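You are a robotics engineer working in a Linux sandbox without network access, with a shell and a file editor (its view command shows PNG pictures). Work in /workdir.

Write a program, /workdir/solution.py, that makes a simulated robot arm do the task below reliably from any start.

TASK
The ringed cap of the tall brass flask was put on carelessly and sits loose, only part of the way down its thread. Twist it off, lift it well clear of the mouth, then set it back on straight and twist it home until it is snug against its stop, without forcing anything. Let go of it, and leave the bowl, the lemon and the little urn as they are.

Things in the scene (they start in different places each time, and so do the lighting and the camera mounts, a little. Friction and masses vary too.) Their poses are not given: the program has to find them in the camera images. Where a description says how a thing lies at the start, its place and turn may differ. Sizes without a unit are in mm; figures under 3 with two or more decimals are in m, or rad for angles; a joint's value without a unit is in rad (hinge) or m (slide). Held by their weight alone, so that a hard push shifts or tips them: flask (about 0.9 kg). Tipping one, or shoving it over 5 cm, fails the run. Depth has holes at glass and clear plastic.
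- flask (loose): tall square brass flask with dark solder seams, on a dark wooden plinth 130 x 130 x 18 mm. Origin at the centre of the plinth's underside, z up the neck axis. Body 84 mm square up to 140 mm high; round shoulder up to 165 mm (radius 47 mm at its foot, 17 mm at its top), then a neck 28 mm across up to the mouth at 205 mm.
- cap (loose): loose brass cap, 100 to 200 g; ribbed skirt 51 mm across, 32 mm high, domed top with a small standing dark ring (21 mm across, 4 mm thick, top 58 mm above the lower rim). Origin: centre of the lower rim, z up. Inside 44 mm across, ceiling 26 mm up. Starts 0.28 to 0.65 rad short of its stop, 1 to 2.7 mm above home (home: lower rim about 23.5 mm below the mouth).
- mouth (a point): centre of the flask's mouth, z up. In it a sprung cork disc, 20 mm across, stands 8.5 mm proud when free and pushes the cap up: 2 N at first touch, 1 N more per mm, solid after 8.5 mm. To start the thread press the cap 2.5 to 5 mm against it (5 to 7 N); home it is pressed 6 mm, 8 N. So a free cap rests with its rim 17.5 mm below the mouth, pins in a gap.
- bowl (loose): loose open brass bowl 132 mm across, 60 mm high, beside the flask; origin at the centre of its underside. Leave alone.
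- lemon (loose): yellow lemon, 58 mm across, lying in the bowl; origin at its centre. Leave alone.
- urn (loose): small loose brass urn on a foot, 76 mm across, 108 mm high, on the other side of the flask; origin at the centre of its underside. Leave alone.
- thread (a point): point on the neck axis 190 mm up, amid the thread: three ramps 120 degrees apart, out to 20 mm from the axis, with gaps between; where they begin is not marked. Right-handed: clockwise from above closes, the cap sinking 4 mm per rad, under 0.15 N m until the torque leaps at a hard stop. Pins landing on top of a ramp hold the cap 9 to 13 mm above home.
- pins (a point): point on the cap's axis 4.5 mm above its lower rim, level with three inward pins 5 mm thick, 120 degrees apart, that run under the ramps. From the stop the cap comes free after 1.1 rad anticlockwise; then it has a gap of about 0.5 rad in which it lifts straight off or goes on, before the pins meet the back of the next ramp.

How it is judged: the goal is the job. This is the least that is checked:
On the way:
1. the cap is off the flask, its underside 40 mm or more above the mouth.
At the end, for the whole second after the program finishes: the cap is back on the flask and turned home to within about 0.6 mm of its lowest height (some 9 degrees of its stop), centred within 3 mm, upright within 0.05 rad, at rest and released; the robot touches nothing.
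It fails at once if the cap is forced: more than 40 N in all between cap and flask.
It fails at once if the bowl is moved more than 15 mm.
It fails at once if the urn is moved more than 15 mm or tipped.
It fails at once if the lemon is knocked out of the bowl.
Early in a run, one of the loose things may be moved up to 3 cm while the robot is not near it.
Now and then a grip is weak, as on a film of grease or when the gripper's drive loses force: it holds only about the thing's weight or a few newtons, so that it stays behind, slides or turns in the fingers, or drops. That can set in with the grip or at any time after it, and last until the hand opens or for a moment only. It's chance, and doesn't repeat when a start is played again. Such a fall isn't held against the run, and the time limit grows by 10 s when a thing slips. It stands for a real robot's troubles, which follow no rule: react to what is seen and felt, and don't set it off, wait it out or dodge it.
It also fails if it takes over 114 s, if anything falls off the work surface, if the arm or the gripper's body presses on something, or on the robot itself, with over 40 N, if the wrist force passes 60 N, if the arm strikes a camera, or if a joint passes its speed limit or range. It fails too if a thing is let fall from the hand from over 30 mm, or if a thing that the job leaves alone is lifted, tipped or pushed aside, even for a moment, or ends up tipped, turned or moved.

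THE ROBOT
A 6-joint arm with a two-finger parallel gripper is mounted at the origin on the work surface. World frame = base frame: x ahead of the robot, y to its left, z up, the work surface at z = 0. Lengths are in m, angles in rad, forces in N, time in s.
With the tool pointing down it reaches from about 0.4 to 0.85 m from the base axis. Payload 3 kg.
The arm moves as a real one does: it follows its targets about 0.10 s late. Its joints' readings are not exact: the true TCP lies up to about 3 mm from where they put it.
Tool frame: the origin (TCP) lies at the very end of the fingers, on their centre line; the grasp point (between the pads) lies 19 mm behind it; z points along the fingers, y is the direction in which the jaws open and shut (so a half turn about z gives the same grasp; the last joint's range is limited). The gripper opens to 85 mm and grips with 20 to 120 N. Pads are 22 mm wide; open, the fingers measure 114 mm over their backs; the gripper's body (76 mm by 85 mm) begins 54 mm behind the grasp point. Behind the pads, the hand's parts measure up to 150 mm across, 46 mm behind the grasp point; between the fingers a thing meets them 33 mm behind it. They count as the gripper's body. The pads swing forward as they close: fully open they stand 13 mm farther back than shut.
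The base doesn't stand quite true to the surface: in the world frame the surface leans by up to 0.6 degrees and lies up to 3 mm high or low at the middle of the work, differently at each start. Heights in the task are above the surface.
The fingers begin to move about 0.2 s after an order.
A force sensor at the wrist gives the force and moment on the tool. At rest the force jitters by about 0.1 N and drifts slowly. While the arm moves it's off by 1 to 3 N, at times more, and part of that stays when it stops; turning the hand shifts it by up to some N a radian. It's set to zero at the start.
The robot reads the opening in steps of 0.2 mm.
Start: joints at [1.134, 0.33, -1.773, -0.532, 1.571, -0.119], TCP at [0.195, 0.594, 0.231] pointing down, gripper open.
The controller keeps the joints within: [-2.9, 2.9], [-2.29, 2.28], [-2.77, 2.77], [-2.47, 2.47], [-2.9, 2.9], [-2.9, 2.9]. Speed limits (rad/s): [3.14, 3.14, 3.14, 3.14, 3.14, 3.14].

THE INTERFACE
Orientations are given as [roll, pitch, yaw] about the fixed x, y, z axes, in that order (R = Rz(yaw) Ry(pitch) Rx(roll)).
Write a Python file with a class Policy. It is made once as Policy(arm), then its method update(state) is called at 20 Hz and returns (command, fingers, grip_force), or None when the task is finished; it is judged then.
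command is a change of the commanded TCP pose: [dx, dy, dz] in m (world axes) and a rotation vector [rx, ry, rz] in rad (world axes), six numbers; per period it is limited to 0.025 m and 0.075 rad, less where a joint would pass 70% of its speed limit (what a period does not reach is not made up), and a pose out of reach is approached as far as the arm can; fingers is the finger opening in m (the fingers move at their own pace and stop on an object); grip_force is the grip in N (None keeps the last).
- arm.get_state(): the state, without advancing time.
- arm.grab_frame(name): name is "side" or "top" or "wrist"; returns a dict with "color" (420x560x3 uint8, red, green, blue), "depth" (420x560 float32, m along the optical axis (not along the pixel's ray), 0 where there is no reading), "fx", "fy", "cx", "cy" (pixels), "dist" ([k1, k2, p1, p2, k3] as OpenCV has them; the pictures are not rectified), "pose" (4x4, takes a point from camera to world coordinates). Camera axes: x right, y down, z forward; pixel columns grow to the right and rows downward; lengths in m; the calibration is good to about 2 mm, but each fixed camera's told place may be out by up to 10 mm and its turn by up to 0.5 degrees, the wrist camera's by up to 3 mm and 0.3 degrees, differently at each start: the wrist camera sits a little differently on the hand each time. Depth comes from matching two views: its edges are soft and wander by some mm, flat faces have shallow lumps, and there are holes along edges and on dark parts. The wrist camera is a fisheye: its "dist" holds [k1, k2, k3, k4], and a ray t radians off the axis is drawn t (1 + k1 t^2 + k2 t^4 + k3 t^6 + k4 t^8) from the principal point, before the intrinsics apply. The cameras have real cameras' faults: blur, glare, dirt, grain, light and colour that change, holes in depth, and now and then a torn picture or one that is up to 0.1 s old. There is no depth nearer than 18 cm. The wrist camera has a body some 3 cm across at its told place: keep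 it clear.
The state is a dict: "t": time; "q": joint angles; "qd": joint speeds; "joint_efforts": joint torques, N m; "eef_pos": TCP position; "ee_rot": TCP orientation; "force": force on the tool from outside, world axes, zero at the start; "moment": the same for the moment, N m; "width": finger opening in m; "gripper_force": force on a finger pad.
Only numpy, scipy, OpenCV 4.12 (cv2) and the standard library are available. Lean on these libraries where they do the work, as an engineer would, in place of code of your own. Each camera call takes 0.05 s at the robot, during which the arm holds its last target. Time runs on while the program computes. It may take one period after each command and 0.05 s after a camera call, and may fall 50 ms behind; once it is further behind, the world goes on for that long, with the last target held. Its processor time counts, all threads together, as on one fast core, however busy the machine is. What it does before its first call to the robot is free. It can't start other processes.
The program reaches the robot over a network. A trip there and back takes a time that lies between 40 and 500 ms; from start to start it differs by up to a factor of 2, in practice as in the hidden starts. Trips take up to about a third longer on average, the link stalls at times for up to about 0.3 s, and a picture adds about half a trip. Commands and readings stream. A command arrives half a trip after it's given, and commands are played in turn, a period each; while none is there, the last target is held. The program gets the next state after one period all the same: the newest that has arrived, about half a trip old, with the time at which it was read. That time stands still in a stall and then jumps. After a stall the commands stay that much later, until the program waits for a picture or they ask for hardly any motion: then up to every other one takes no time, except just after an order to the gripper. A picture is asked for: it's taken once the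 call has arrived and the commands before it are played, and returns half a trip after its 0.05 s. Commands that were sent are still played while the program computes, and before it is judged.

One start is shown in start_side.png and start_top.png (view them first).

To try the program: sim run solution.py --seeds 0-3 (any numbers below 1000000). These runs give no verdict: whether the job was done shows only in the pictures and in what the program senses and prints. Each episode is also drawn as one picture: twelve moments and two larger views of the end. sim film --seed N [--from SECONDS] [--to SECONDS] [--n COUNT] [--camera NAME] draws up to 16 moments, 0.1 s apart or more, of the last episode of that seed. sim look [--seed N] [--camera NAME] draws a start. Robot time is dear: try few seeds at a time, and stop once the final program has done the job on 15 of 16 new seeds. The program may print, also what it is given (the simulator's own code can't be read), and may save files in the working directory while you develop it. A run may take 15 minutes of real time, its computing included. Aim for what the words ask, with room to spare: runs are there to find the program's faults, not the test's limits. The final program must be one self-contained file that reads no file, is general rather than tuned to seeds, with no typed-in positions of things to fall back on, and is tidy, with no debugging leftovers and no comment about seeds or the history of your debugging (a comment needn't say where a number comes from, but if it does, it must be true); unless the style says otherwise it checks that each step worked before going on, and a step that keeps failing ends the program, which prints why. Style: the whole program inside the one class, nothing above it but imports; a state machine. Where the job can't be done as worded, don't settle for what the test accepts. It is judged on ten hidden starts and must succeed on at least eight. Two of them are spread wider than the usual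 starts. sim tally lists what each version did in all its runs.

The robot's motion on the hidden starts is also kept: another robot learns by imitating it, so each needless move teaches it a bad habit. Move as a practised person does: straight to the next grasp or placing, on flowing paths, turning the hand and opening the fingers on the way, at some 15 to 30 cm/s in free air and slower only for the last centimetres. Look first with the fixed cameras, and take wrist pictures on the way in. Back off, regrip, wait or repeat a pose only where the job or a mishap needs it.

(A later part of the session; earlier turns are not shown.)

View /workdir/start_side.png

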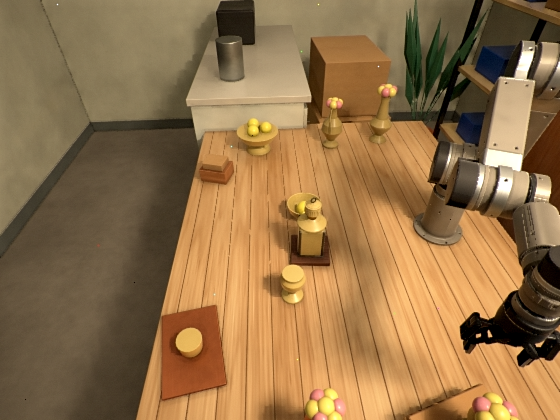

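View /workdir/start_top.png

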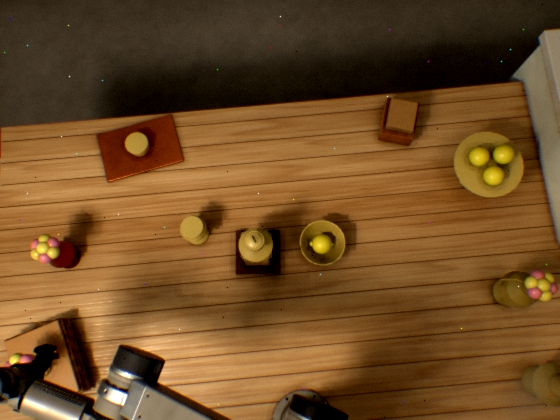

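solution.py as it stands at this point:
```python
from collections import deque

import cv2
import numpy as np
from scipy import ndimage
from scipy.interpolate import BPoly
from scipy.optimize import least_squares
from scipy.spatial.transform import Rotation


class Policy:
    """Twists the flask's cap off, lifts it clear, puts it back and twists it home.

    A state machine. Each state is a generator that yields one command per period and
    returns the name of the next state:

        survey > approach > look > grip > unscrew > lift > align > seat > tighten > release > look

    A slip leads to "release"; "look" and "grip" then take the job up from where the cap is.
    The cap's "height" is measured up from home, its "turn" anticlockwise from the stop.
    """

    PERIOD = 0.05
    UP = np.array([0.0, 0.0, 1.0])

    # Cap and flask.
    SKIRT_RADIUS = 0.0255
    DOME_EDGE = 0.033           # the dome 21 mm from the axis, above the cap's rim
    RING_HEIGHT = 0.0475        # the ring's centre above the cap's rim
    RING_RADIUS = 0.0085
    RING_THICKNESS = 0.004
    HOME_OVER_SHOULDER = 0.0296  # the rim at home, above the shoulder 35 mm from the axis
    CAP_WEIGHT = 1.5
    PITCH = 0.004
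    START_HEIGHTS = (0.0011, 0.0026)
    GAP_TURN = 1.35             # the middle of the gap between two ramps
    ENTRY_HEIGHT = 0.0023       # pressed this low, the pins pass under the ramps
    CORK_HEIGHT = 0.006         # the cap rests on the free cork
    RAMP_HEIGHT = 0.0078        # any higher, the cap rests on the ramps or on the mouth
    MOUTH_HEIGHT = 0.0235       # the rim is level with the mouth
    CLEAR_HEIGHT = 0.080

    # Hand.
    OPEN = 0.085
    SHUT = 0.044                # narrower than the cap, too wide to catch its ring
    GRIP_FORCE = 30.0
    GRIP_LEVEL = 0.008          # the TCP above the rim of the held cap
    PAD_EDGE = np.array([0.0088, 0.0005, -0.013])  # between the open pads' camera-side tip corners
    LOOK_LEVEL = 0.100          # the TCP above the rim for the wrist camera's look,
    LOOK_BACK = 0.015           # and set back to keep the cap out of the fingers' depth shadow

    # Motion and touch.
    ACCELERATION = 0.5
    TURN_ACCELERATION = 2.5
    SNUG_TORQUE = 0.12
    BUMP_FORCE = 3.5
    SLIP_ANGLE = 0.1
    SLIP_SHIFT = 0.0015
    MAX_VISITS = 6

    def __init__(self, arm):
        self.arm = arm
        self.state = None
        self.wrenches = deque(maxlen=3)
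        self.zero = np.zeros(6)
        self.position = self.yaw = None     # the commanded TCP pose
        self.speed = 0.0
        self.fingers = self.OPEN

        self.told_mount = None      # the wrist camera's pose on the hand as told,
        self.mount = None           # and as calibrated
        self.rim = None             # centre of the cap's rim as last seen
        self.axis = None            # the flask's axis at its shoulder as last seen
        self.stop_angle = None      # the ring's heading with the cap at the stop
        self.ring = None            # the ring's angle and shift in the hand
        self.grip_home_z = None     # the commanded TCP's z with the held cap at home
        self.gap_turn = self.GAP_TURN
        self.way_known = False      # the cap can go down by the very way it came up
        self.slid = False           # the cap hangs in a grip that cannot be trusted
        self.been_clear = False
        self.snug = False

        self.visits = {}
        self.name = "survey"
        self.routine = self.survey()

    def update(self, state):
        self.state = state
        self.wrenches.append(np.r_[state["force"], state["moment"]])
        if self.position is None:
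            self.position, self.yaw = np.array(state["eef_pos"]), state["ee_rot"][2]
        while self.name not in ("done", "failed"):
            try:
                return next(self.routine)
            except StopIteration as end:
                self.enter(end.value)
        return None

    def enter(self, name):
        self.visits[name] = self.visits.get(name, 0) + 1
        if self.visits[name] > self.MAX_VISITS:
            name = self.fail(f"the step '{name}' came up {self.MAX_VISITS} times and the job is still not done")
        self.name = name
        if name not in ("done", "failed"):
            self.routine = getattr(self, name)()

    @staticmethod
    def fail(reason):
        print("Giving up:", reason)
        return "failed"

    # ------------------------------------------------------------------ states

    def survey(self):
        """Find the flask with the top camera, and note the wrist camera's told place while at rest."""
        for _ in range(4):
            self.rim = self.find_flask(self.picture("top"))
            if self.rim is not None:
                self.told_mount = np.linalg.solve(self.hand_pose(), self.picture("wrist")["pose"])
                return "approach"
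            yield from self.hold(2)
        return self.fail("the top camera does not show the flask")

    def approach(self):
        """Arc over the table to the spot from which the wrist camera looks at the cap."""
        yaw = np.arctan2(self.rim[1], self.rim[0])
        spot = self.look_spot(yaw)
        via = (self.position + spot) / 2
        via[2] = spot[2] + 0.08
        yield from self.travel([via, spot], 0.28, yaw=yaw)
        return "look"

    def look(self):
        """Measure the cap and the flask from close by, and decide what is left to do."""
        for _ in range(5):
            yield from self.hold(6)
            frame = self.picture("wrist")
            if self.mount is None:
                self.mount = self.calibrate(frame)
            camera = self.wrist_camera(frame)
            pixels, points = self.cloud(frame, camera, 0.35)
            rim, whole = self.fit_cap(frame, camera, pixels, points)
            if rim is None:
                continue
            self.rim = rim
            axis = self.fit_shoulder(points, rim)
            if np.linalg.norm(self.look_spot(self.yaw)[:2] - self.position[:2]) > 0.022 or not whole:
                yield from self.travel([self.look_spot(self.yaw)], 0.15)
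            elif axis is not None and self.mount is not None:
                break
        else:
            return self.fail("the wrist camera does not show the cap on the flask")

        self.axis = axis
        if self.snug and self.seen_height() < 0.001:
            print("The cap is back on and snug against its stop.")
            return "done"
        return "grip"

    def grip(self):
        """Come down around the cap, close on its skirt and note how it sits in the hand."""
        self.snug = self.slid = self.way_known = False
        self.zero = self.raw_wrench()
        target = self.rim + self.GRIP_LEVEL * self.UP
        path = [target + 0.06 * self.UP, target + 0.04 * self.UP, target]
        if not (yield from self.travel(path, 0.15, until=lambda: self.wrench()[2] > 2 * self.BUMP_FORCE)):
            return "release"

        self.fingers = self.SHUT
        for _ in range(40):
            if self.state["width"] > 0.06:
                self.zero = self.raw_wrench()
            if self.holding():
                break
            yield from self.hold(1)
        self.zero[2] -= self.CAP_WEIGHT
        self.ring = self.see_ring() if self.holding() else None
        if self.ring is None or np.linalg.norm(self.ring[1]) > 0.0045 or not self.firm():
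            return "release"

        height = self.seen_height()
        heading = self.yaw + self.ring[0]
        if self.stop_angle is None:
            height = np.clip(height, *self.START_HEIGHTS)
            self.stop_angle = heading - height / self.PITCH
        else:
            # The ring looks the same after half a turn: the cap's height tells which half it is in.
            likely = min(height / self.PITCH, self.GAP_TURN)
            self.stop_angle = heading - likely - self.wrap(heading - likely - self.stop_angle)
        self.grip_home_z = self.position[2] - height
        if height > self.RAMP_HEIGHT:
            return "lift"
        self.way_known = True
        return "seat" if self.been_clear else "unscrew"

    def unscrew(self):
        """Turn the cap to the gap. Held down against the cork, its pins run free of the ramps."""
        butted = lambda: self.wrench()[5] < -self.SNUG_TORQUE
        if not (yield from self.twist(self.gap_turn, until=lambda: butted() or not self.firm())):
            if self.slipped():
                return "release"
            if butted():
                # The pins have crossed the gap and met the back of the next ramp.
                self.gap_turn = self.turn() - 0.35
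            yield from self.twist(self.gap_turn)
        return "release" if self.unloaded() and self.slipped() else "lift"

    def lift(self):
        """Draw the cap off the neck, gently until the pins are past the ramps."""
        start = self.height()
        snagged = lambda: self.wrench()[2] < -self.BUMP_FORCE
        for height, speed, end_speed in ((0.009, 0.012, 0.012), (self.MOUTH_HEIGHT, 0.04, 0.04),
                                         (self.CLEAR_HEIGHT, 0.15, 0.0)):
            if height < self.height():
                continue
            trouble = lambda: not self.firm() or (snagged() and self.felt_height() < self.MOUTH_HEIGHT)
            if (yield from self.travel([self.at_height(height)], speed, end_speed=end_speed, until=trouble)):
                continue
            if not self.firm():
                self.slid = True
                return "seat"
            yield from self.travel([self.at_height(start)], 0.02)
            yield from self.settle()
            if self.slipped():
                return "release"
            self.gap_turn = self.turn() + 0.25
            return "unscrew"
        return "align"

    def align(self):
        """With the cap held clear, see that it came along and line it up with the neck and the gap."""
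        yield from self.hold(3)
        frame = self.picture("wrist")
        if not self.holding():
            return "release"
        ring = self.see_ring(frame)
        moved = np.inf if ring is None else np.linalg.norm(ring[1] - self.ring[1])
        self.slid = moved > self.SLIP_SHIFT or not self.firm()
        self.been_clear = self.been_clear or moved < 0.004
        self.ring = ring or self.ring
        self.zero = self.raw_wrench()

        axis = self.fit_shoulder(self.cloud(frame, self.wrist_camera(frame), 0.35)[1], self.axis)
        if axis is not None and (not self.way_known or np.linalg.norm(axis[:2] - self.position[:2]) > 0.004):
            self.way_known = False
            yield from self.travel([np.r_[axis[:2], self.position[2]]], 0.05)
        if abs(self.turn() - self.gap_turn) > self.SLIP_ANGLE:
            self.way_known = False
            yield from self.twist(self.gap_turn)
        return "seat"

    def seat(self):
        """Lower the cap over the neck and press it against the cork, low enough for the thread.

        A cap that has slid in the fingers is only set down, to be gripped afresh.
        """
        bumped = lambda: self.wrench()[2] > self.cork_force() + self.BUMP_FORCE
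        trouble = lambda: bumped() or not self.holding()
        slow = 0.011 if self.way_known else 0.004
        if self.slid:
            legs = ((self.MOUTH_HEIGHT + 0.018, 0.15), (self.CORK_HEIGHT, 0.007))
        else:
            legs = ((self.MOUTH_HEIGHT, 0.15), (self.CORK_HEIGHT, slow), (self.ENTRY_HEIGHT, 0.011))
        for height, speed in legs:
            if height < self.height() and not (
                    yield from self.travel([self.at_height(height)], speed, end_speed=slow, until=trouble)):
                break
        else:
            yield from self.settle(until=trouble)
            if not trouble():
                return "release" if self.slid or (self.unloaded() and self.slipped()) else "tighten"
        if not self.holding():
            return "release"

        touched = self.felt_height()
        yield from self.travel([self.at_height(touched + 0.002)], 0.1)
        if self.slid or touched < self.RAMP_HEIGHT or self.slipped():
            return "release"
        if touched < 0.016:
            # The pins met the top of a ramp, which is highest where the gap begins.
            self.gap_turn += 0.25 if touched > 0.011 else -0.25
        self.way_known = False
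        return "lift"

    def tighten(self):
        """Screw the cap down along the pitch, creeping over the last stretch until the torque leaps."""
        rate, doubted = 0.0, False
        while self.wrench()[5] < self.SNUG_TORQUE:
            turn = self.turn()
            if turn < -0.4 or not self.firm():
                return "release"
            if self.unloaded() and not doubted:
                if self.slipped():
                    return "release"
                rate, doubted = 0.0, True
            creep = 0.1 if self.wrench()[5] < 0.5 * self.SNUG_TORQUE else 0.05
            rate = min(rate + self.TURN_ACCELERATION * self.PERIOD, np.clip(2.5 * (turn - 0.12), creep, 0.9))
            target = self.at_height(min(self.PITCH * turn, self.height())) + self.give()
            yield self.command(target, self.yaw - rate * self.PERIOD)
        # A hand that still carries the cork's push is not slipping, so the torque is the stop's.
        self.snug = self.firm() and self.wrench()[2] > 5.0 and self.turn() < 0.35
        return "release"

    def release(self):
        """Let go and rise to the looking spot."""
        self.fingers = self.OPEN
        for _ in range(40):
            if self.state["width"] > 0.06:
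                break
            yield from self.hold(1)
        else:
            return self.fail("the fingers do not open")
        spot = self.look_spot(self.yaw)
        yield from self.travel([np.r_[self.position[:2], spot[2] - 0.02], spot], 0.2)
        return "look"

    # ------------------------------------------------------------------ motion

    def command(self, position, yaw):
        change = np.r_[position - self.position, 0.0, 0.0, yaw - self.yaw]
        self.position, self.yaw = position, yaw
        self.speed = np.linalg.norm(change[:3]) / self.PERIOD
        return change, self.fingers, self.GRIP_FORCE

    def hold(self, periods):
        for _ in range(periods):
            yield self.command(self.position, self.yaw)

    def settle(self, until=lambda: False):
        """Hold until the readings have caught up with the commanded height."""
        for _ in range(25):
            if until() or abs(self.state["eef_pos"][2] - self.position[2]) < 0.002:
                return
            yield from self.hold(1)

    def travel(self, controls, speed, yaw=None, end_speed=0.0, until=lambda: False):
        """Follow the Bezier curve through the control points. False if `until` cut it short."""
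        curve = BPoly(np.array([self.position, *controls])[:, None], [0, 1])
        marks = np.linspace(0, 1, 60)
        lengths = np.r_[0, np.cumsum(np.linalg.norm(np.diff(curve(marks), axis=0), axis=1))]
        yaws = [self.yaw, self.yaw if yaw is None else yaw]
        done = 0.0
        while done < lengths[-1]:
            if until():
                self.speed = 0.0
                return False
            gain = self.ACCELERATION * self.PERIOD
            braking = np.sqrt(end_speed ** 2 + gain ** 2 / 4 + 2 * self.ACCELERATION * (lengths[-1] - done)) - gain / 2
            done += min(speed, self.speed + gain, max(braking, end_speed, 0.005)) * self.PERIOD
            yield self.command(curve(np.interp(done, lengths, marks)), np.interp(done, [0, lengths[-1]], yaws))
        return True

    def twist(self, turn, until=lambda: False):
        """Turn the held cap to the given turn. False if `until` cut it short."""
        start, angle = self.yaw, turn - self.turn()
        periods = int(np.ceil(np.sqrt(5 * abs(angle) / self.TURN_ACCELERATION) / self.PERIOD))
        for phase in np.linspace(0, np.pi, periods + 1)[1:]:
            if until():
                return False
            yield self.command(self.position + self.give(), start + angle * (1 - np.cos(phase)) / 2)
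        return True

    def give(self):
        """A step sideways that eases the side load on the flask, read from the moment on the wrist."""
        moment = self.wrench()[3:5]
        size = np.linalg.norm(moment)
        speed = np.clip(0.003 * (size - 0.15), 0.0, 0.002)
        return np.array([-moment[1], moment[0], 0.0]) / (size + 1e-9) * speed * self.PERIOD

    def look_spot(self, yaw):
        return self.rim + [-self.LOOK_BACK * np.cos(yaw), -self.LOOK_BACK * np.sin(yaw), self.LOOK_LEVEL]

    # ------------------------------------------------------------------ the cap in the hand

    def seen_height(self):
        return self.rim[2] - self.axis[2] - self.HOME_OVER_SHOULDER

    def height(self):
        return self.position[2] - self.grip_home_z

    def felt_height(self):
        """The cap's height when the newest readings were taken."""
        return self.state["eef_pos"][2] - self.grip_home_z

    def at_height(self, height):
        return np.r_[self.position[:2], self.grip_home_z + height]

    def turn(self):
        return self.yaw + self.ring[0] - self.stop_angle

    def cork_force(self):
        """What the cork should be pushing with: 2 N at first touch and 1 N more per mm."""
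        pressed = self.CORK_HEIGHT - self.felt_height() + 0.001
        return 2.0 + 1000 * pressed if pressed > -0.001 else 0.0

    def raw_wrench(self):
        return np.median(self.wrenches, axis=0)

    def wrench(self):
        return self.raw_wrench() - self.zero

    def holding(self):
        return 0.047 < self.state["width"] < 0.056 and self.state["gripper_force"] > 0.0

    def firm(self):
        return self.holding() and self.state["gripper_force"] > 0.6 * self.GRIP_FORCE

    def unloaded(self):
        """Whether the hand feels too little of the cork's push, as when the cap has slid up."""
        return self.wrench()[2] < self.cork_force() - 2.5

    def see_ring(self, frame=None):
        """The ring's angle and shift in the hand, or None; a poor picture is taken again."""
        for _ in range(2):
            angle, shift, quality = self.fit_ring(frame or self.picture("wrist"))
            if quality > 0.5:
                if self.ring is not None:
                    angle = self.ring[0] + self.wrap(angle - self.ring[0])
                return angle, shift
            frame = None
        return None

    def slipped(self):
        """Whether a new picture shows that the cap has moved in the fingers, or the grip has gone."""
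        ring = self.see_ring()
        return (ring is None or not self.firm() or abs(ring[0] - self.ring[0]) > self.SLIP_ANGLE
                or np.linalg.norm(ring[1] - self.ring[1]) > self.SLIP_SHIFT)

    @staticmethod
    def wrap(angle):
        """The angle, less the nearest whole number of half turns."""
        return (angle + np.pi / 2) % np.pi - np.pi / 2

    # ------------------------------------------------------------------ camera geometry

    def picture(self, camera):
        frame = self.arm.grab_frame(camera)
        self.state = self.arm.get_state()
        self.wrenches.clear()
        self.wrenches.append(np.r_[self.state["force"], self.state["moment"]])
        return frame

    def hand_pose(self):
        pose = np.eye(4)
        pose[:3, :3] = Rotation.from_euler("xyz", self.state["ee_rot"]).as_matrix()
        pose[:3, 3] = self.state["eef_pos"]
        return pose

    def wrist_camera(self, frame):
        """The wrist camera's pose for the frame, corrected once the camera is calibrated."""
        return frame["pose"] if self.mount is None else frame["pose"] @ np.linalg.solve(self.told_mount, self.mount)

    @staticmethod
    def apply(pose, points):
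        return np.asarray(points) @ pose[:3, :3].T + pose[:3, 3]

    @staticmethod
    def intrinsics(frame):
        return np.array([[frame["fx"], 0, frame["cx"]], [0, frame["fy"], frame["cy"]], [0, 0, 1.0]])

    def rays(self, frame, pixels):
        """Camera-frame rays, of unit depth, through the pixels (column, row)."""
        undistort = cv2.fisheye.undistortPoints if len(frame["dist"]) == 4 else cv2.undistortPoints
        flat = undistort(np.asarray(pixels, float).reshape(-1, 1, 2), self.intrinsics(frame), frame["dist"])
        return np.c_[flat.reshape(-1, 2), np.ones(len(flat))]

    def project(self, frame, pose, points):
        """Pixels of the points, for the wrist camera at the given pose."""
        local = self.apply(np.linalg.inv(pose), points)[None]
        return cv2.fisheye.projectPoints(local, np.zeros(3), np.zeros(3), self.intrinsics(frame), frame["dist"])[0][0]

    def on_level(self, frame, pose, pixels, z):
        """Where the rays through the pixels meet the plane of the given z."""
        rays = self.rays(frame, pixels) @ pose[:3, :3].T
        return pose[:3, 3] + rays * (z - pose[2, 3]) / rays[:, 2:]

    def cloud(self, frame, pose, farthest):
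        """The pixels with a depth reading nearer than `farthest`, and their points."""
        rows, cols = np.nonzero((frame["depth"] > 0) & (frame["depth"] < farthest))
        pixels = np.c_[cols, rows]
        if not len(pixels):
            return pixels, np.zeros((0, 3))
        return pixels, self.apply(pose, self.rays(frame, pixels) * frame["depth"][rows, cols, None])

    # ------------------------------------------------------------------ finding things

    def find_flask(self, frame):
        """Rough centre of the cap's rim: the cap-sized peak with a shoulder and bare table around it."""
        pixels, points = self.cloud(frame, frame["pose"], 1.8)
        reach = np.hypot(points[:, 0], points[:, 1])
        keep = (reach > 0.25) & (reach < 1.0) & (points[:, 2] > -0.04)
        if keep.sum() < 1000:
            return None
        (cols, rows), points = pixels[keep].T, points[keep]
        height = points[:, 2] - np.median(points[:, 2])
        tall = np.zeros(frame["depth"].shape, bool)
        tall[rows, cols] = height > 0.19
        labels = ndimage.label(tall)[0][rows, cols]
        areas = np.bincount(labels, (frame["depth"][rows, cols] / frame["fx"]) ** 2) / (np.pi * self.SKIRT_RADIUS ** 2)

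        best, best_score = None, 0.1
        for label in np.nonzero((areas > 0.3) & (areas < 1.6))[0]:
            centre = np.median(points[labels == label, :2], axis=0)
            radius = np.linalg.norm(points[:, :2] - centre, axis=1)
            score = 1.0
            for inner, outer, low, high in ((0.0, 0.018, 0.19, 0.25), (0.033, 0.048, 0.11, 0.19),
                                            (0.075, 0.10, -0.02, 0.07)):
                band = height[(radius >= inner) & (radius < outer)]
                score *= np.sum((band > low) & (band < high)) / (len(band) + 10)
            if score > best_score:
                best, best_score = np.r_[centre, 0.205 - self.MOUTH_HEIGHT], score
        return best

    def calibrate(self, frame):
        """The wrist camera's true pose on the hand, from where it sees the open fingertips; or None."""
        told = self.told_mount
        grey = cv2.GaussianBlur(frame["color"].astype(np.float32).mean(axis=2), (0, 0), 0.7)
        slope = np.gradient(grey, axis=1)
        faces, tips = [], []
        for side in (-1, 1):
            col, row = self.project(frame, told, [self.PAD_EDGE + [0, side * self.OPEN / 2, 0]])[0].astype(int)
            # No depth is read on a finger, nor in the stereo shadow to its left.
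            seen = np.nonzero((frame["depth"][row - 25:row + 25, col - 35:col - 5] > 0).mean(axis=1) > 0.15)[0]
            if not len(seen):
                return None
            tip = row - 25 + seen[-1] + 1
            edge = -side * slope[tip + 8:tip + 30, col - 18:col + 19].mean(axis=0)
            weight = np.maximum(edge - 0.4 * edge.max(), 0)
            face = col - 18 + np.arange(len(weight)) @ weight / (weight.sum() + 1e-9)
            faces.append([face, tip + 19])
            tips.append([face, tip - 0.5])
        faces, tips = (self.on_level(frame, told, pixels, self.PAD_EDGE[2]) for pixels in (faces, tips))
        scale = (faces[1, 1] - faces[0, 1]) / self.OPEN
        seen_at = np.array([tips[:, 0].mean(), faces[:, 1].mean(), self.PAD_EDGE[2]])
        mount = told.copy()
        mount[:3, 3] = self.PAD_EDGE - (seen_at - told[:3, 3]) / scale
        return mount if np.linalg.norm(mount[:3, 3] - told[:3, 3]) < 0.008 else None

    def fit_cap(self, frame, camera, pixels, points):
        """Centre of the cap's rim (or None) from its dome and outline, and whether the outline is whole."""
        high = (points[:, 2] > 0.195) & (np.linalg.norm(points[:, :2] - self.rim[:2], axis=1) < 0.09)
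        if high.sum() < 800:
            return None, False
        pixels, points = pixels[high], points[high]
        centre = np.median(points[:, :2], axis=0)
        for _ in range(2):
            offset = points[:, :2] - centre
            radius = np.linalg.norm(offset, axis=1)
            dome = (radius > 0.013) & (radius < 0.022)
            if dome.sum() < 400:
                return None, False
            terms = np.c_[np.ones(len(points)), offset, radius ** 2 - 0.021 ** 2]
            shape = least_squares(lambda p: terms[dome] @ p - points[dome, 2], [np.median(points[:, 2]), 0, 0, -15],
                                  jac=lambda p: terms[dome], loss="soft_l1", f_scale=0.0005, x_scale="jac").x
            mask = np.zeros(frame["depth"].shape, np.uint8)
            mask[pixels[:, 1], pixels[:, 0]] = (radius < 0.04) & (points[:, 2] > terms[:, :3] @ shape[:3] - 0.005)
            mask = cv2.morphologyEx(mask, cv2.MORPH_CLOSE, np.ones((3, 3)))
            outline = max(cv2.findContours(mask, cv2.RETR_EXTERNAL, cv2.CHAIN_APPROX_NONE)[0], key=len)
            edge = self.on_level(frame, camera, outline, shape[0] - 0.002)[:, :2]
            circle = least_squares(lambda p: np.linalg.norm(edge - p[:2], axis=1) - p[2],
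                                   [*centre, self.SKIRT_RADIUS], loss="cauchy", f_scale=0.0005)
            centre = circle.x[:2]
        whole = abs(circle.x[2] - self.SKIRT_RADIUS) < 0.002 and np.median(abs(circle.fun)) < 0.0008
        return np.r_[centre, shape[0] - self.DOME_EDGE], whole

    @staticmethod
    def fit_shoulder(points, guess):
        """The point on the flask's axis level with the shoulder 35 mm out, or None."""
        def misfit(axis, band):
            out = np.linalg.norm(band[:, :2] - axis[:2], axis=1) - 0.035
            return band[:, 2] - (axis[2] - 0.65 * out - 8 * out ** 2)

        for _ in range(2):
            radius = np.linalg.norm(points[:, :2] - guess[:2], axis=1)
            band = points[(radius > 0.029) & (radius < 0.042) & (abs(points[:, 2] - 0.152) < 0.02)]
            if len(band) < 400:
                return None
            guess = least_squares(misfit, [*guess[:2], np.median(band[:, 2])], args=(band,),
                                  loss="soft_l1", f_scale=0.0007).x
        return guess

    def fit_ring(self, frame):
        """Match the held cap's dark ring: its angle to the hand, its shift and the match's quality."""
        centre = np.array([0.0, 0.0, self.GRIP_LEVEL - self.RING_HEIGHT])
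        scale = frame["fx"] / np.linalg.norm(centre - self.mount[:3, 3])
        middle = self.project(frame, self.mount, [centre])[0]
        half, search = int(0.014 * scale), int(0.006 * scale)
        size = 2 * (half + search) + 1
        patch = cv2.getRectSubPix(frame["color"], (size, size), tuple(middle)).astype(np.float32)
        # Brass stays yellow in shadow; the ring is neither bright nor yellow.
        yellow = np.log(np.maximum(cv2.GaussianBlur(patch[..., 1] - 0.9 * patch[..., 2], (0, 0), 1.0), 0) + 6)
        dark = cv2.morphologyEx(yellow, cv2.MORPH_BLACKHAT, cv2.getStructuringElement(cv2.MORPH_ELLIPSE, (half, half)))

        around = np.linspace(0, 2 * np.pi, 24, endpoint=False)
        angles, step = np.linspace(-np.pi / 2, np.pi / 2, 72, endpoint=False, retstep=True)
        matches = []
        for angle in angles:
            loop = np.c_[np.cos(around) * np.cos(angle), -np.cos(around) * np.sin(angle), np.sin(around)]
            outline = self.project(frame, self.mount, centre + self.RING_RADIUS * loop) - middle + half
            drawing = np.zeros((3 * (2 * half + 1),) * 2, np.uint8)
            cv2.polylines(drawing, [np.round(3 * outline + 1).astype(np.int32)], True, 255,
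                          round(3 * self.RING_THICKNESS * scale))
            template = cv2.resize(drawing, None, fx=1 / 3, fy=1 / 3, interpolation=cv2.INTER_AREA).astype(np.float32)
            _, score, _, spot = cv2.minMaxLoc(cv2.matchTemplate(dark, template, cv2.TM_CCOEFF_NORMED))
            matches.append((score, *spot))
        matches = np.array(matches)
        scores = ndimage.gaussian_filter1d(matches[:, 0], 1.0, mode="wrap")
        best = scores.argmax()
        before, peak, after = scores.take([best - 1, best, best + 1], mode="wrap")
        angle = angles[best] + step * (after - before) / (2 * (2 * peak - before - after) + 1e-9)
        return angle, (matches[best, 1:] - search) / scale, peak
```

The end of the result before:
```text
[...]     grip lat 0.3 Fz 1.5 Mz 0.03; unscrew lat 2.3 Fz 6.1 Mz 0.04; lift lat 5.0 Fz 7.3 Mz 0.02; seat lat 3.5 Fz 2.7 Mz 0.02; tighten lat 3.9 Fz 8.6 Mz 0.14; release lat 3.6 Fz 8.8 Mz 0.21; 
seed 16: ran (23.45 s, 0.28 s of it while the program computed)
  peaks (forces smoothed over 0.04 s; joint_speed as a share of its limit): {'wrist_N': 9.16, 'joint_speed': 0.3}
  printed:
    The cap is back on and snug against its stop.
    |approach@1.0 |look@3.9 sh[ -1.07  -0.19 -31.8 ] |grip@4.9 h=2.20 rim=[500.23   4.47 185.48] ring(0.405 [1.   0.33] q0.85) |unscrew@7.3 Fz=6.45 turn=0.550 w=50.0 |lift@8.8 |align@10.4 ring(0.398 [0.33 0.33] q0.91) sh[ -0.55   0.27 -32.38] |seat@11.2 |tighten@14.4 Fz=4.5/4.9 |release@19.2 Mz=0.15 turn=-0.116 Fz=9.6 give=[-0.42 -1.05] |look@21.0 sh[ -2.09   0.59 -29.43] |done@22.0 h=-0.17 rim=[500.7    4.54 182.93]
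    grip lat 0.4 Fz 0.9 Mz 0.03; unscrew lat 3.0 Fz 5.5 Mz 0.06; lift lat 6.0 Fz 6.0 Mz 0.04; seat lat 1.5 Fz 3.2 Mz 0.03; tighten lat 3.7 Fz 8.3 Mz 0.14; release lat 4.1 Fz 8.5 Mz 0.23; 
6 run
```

```bash
cd /workdir; cat > dev/cal.py <<'E'
class Policy(Logged):
    def grip(s):
        y0=s.yaw; R=[s.rim.copy()]; S=[s.axis.copy()]; Y=[y0]; r0=s.rim.copy()
        for d in (1.6,-1.6,0):
            s.rim=r0; p0,ya=s.position.copy(),s.yaw; p1=s.look_spot(y0+d); n=int(abs(y0+d-ya)/.04)
            for a in np.linspace(0,1,n+1)[1:]:
                a=a*a*(3-2*a); yield s.command(p0+(p1-p0)*a,ya+(y0+d-ya)*a)
            yield from s.look(); R.append(s.rim.copy()); S.append(s.axis.copy()); Y.append(s.yaw)
        A=np.vstack([[[1,0,np.cos(y),np.sin(y)],[0,1,np.sin(y),-np.cos(y)]] for y in Y])
        for X in (R,S):
            b=np.concatenate([r[:2] for r in X]); x=np.linalg.lstsq(A,b,rcond=None)[0]; print('CAL',x*1e3,(A@x-b)*1e3)
        t=s.rim+s.GRIP_LEVEL*s.UP
        yield from s.travel([t+.06*s.UP,t+.04*s.UP,t],.15); yield from s.hold(16)
        a=s.see_ring(); e=s.state['eef_pos']-s.position; s.fingers=s.SHUT; yield from s.hold(20); b=s.see_ring()
        print('CAL before',a[1]*1e3,'after',b[1]*1e3,'err',e*1e3,(s.state['eef_pos']-s.position)*1e3,s.state['moment'])
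        return 'done'
E
cp pics/p2.png pics/keep.png; cat solution.py dev/tail.py dev/cal.py > dev/run.py; sim run dev/run.py --seeds 17-21 | grep CAL
```

View /workdir/pics/keep.png

```text
    CAL [572.89 -50.83  -0.46  -0.18] [ 0.06 -0.11  0.04  0.13  0.13 -0.04 -0.22  0.02]
    CAL [573.22 -48.87  -2.02   1.01] [ 0.58 -0.07 -0.27 -0.13 -0.13  0.27 -0.18 -0.07]
    CAL before [1.63 0.33] after [0.65 0.33] err [0.15 0.21 0.65] [0.17 0.19 0.69] [-0.01  0.15 -0.01]
    CAL [556.71 114.79  -0.49  -0.11] [ 0.07  0.02  0.02 -0.01 -0.01 -0.02 -0.08  0.01]
    CAL [557.75 115.76  -1.88   0.45] [ 0.05  0.1  -0.1   0.12  0.12  0.09 -0.07 -0.31]
    CAL before [2.32 0.99] after [1.32 0.99] err [0.08 0.24 0.65] [0.1  0.31 0.67] [-0.11  0.04 -0.01]
    CAL [596.14  96.39  -0.11  -0.31] [-0.02  0.01  0.05 -0.02 -0.02 -0.05 -0.    0.05]
    CAL [596.98  97.6   -0.63   0.37] [ 0.35  0.16  0.04 -0.04 -0.05 -0.04 -0.34 -0.08]
    CAL before [2.   0.33] after [1.   0.67] err [0.11 0.16 0.66] [0.12 0.19 0.66] [-0.02  0.03 -0.  ]
    CAL [541.4    8.47  -0.74  -0.48] [ 0.15  0.   -0.05 -0.01 -0.01  0.05 -0.09 -0.04]
    CAL [542.31   8.35  -1.22  -0.16] [-0.01 -0.15  0.09  0.31  0.3  -0.1  -0.38 -0.06]
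    CAL before [1.65 0.  ] after [0.66 0.33] err [0.04 0.21 0.6 ] [0.07 0.22 0.63] [-0.68 -0.05  0.03]
    CAL [613.9   10.5   -0.68  -0.13] [-0.15 -0.    0.    0.12  0.12 -0.01  0.02 -0.11]
    CAL [613.03  10.82  -1.06   0.82] [-0.11 -0.06 -0.04  0.11  0.11  0.04  0.04 -0.09]
    CAL before [1.64 0.  ] after [0.66 0.  ] err [0.26 0.19 0.63] [0.28 0.22 0.67] [-0.07  0.23 -0.01]
```

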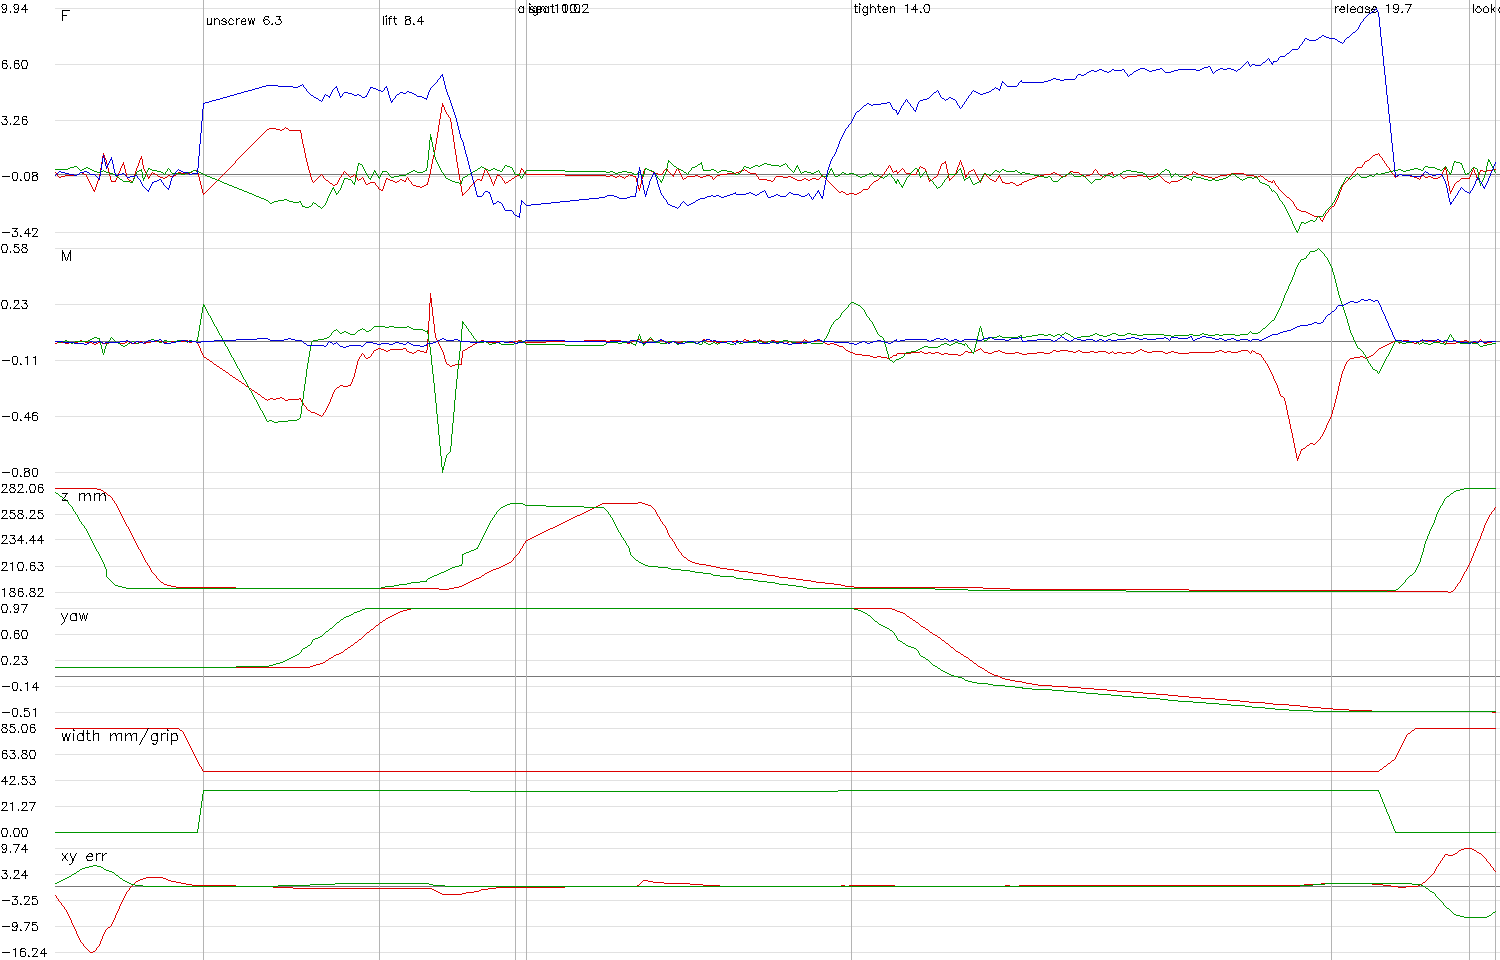

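```bash
cd /workdir; cat > dev/ed.py <<'E'
s=open('solution.py').read()
def rep(a,b):
    global s
    assert s.count(a)==1,a
    s=s.replace(a,b)
rep("[0.0088, 0.0005, -0.013]","[0.0092, 0.0, -0.013]")
rep("    LOOK_LEVEL =","    OUTLINE_SHIFT = 0.0012      # outlines in depth lie this far to the picture's left\n    LOOK_LEVEL =")
rep("return np.r_[centre, shape[0] - self.DOME_EDGE], whole","return np.r_[centre + self.OUTLINE_SHIFT * camera[:2, 0], shape[0] - self.DOME_EDGE], whole")
rep("0.0296","0.0294")
rep('''        path = [target + 0.06 * self.UP, target + 0.04 * self.UP, target]
        if not (yield from self.travel(path, 0.15, until=lambda: self.wrench()[2] > 2 * self.BUMP_FORCE)):
            return "release"
''','''        path = [target + above * self.UP for above in (0.07, 0.05, 0.01)]
        bumped = lambda: self.wrench()[2] > 2 * self.BUMP_FORCE
        if not ((yield from self.travel(path, 0.15, end_speed=0.025, until=bumped))
                and (yield from self.travel([target], 0.025, until=bumped))):
            return "release"
''')
rep('''        for height, speed, end_speed in ((0.009, 0.012, 0.012), (self.MOUTH_HEIGHT, 0.04, 0.04),
                                         (self.CLEAR_HEIGHT, 0.15, 0.0)):
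            if height < self.height():
                continue
            trouble = lambda: not self.firm() or (snagged() and self.felt_height() < self.MOUTH_HEIGHT)
            if (yield from self.travel([self.at_height(height)], speed, end_speed=end_speed, until=trouble)):
                continue
''','''        trouble = lambda: snagged() or not self.firm()
        # Joint friction draws the hand toward the base as it starts to rise: aim a little outward.
        outward = np.r_[0.0012 * self.position[:2] / np.linalg.norm(self.position[:2]), 0.0]
        legs = (([start + outward, start + outward + 0.008 * self.UP], 0.012, 0.012),
                ([start + 0.022 * self.UP], 0.04, 0.04),
                ([self.at_height(self.CLEAR_HEIGHT)], 0.15, 0.0))
        for path, speed, end_speed in legs:
            if (yield from self.travel(path, speed, end_speed=end_speed, until=trouble)):
                continue
''')
rep('''        start = self.height()
        snagged = lambda: self.wrench()[2] < -self.BUMP_FORCE
''','''        start = self.position
        snagged = lambda: self.wrench()[2] < -self.BUMP_FORCE and self.felt_height() < self.MOUTH_HEIGHT
''')
rep("self.travel([self.at_height(start)], 0.02)","self.travel([start], 0.02)")
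rep("self.felt_height() + 0.001\n","self.felt_height() + 0.0005\n")
open('solution.py','w').write(s)
s=open('dev/tail.py').read()
rep("y=s.yaw))","y=s.yaw, d=s.wrench()[2]-s.cork_force() if s.grip_home_z else 0))")
rep("            print()","""            print()
            for ph in ('unscrew','lift','seat','tighten'):
                L=[l['d'] for l in s.log if l['ph']==ph]
                if L: print(ph,'d %.1f..%.1f;'%(min(L),max(L)),end=' ')
            print()""")
open('dev/tail.py','w').write(s)
E
python3 dev/ed.py; cat solution.py dev/tail.py > dev/run.py; sim run dev/run.py --seeds 22-27 | grep -v 'drawn\|printed'; python3 dev/plot.py r 6
```

```text
seed 22: ran (24.64 s, 0.33 s of it while the program computed)
  peaks (forces smoothed over 0.04 s; joint_speed as a share of its limit): {'wrist_N': 8.18, 'joint_speed': 0.32}
    The cap is back on and snug against its stop.
    |approach@0.9 |look@4.4 sh[ -0.45   1.05 -31.42] |grip@5.5 h=2.02 rim=[ 451.41 -161.8   182.95] ring(1.106 [0. 0.] q0.84) |unscrew@8.1 Fz=5.26 turn=0.505 w=50.2 |lift@9.5 |align@11.3 ring(1.082 [0. 0.] q0.84) sh[ -0.12   0.64 -31.87] |seat@12.1 |tighten@15.4 Fz=4.5/5.1 |release@20.6 Mz=0.12 turn=-0.158 Fz=9.5 give=[-0.32 -0.25] |look@22.2 sh[ -0.03   0.89 -29.45] |done@23.2 h=0.05 rim=[ 451.63 -161.31  180.62]
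    grip lat 0.2 Fz 2.1 Mz 0.04; unscrew lat 1.2 Fz 4.4 Mz 0.03; lift lat 1.8 Fz 4.9 Mz 0.02; seat lat 0.8 Fz 2.4 Mz 0.03; tighten lat 4.5 Fz 7.4 Mz 0.13; release lat 4.3 Fz 8.1 Mz 0.25; 
    unscrew d -0.5..0.1; lift d -0.8..0.8; seat d -1.7..1.0; tighten d -0.6..1.3; 
seed 23: ran (23.66 s, 0.28 s of it while the program computed)
  peaks (forces smoothed over 0.04 s; joint_speed as a share of its limit): {'wrist_N': 6.76, 'joint_speed': 0.34}
    The cap is back on and snug against its stop.
    |approach@1.1 |look@4.1 sh[ -0.47   0.57 -31.  ] |grip@5.1 h=1.60 rim=[599.68  41.29 183.61] ring(-0.064 [0.33 0.33] q0.85) |unscrew@8.0 Fz=6.32 turn=0.399 w=50.2 |lift@9.5 |align@11.3 ring(-0.081 [0.33 0.33] q0.86) sh[  0.74  -0.16 -31.23] |seat@12.2 |tighten@15.4 Fz=4.1/4.2 |release@19.6 Mz=0.14 turn=-0.055 Fz=8.0 give=[-0.08 -0.01] |look@21.2 sh[ -0.6    0.93 -29.61] |done@22.1 h=0.21 rim=[599.75  41.75 182.2 ]
    grip lat 0.3 Fz 1.9 Mz 0.04; unscrew lat 1.0 Fz 5.4 Mz 0.02; lift lat 2.4 Fz 5.9 Mz 0.03; seat lat 1.0 Fz 2.4 Mz 0.02; tighten lat 1.2 Fz 6.3 Mz 0.14; release lat 1.1 Fz 6.8 Mz 0.20; 
    unscrew d -0.1..0.7; lift d -0.7..2.5; seat d -2.4..1.4; tighten d -0.9..0.6; 
seed 24: ran (26.73 s, 0.48 s of it while the program computed)
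  peaks (forces smoothed over 0.04 s; joint_speed as a share of its limit): {'wrist_N': 8.04, 'joint_speed': 0.35}
    The cap is back on and snug against its stop.
    |approach@0.7 |look@3.5 sh[ -0.22   2.3  -30.35] |grip@4.2 h=0.95 rim=[504.12  33.71 181.45] ring(0.237 [0. 0.] q0.76) |release@6.7 |look@8.1 sh[ -0.45   2.05 -30.4 ] |grip@8.8 h=1.00 rim=[504.16  33.91 181.52] ring(0.234 [ 0.   -0.33] q0.76) |unscrew@11.1 Fz=6.22 turn=0.275 w=49.6 |lift@12.8 |align@14.5 ring(0.226 [0.66 0.  ] q0.81) sh[  0.49   1.   -30.93] |seat@15.1 |tighten@18.1 Fz=4.0/4.7 |release@23.1 Mz=0.13 turn=-0.139 Fz=8.0 give=[-0.25 -0.36] |look@24.6 sh[ -0.02   2.7  -29.14] |done@25.3 h=-0.26 rim=[504.    34.29 180.2 ]
    grip lat 0.3 Fz 1.8 Mz 0.03; unscrew lat 3.8 Fz 6.7 Mz 0.04; lift lat 5.1 Fz 6.9 Mz 0.03; seat lat 2.4 Fz 2.9 Mz 0.02; tighten lat 3.4 Fz 7.1 Mz 0.13; release lat 4.6 Fz 7.3 Mz 0.22; 
    unscrew d -0.4..0.4; lift d -1.0..2.6; seat d -1.8..1.7; tighten d -2.0..0.2; 
seed 25: ran (23.04 s, 0.33 s of it while the program computed)
  peaks (forces smoothed over 0.04 s; joint_speed as a share of its limit): {'wrist_N': 7.48, 'joint_speed': 0.32}
    The cap is back on and snug against its stop.
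    |approach@1.0 |look@4.1 sh[ -1.97   1.35 -31.46] |grip@4.9 h=2.06 rim=[503.21 -66.53 182.56] ring(0.481 [0.33 0.67] q0.81) |unscrew@7.6 Fz=6.12 turn=0.515 w=50.4 |lift@9.0 |align@10.8 ring(0.500 [0.33 0.67] q0.90) sh[ -1.5    0.17 -32.17] |seat@11.6 |tighten@14.8 Fz=4.3/4.6 |release@19.2 Mz=0.13 turn=-0.076 Fz=8.5 give=[-0.15 -0.13] |look@20.8 sh[  0.12   0.85 -30.06] |done@21.6 h=0.66 rim=[503.2  -65.44 180.26]
    grip lat 0.4 Fz 2.2 Mz 0.02; unscrew lat 0.9 Fz 5.3 Mz 0.03; lift lat 2.2 Fz 5.9 Mz 0.03; seat lat 1.0 Fz 3.2 Mz 0.02; tighten lat 3.3 Fz 7.5 Mz 0.13; release lat 3.3 Fz 7.6 Mz 0.20; 
    unscrew d -0.2..0.5; lift d -1.1..2.3; seat d -1.6..1.2; tighten d -2.0..0.4; 
seed 26: ran (22.63 s, 0.28 s of it while the program computed)
  peaks (forces smoothed over 0.04 s; joint_speed as a share of its limit): {'wrist_N': 7.6, 'joint_speed': 0.35}
    The cap is back on and snug against its stop.
    |approach@0.7 |look@3.9 sh[ -1.86   1.11 -30.04] |grip@4.6 h=0.64 rim=[640.17   5.29 179.61] ring(0.559 [0. 0.] q0.85) |unscrew@7.0 Fz=6.39 turn=0.275 w=50.4 |lift@8.7 |align@10.4 ring(0.529 [0.34 0.34] q0.91) sh[ -0.46   0.11 -31.  ] |seat@11.0 |tighten@14.2 Fz=4.1/4.5 |release@19.0 Mz=0.13 turn=-0.129 Fz=9.1 give=[-0.14 -0.19] |look@20.5 sh[ -0.99   1.15 -29.26] |done@21.2 h=-0.14 rim=[640.22   6.15 178.39]
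    grip lat 0.3 Fz 1.1 Mz 0.02; unscrew lat 1.9 Fz 5.2 Mz 0.03; lift lat 2.4 Fz 5.4 Mz 0.03; seat lat 0.9 Fz 1.8 Mz 0.02; tighten lat 4.1 Fz 6.9 Mz 0.12; release lat 3.5 Fz 6.9 Mz 0.18; 
    unscrew d -1.5..-0.3; lift d -1.5..2.4; seat d -1.8..2.7; tighten d -0.5..0.9; 
seed 27: ran (31.91 s, 0.8 s of it while the program computed)
  peaks (forces smoothed over 0.04 s; joint_speed as a share of its limit): {'wrist_N': 7.22, 'joint_speed': 0.32}
    The cap is back on and snug against its stop.
    |approach@1.1 |look@4.2 sh[  1.06   1.91 -31.45] |grip@5.2 h=2.05 rim=[627.64 -12.23 182.75] ring(0.184 [0.34 0.34] q0.84) |unscrew@7.8 Fz=6.42 turn=0.512 w=50.0 |lift@9.3 |align@11.1 ring(0.226 [0.   0.34] q0.83) sh[  1.69   1.5  -31.66] |seat@11.9 |tighten@15.1 Fz=3.7/4.7 ring(0.231 [0.   0.34] q0.84) |release@20.8 Mz=0.13 turn=0.005 Fz=1.0 give=[-0.15  0.28] |look@22.4 sh[  0.27   1.92 -29.81] |grip@23.4 h=0.41 rim=[627.57 -11.64 181.31] ring(0.249 [0.34 0.  ] q0.84) |seat@26.1 Fz=6.87 turn=0.027 w=49.6 |tighten@26.1 Fz=6.9/7.4 ring(0.253 [0.34 0.  ] q0.83) |release@27.9 Mz=0.22 turn=-0.045 Fz=6.7 give=[-0.08 -0.  ] |look@29.5 sh[  0.97   1.38 -30.02] |done@30.3 h=0.62 rim=[627.98 -11.24 181.27]
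    grip lat 0.6 Fz 1.5 Mz 0.02; unscrew lat 1.4 Fz 5.3 Mz 0.02; lift lat 2.0 Fz 4.9 Mz 0.03; seat lat 1.1 Fz 2.3 Mz 0.02; tighten lat 4.8 Fz 5.9 Mz 0.11; release lat 1.3 Fz 5.7 Mz 0.23; 
    unscrew d -2.2..0.9; lift d -0.6..0.8; seat d -1.8..0.5; tighten d -9.2..0.0; 
6 run
```

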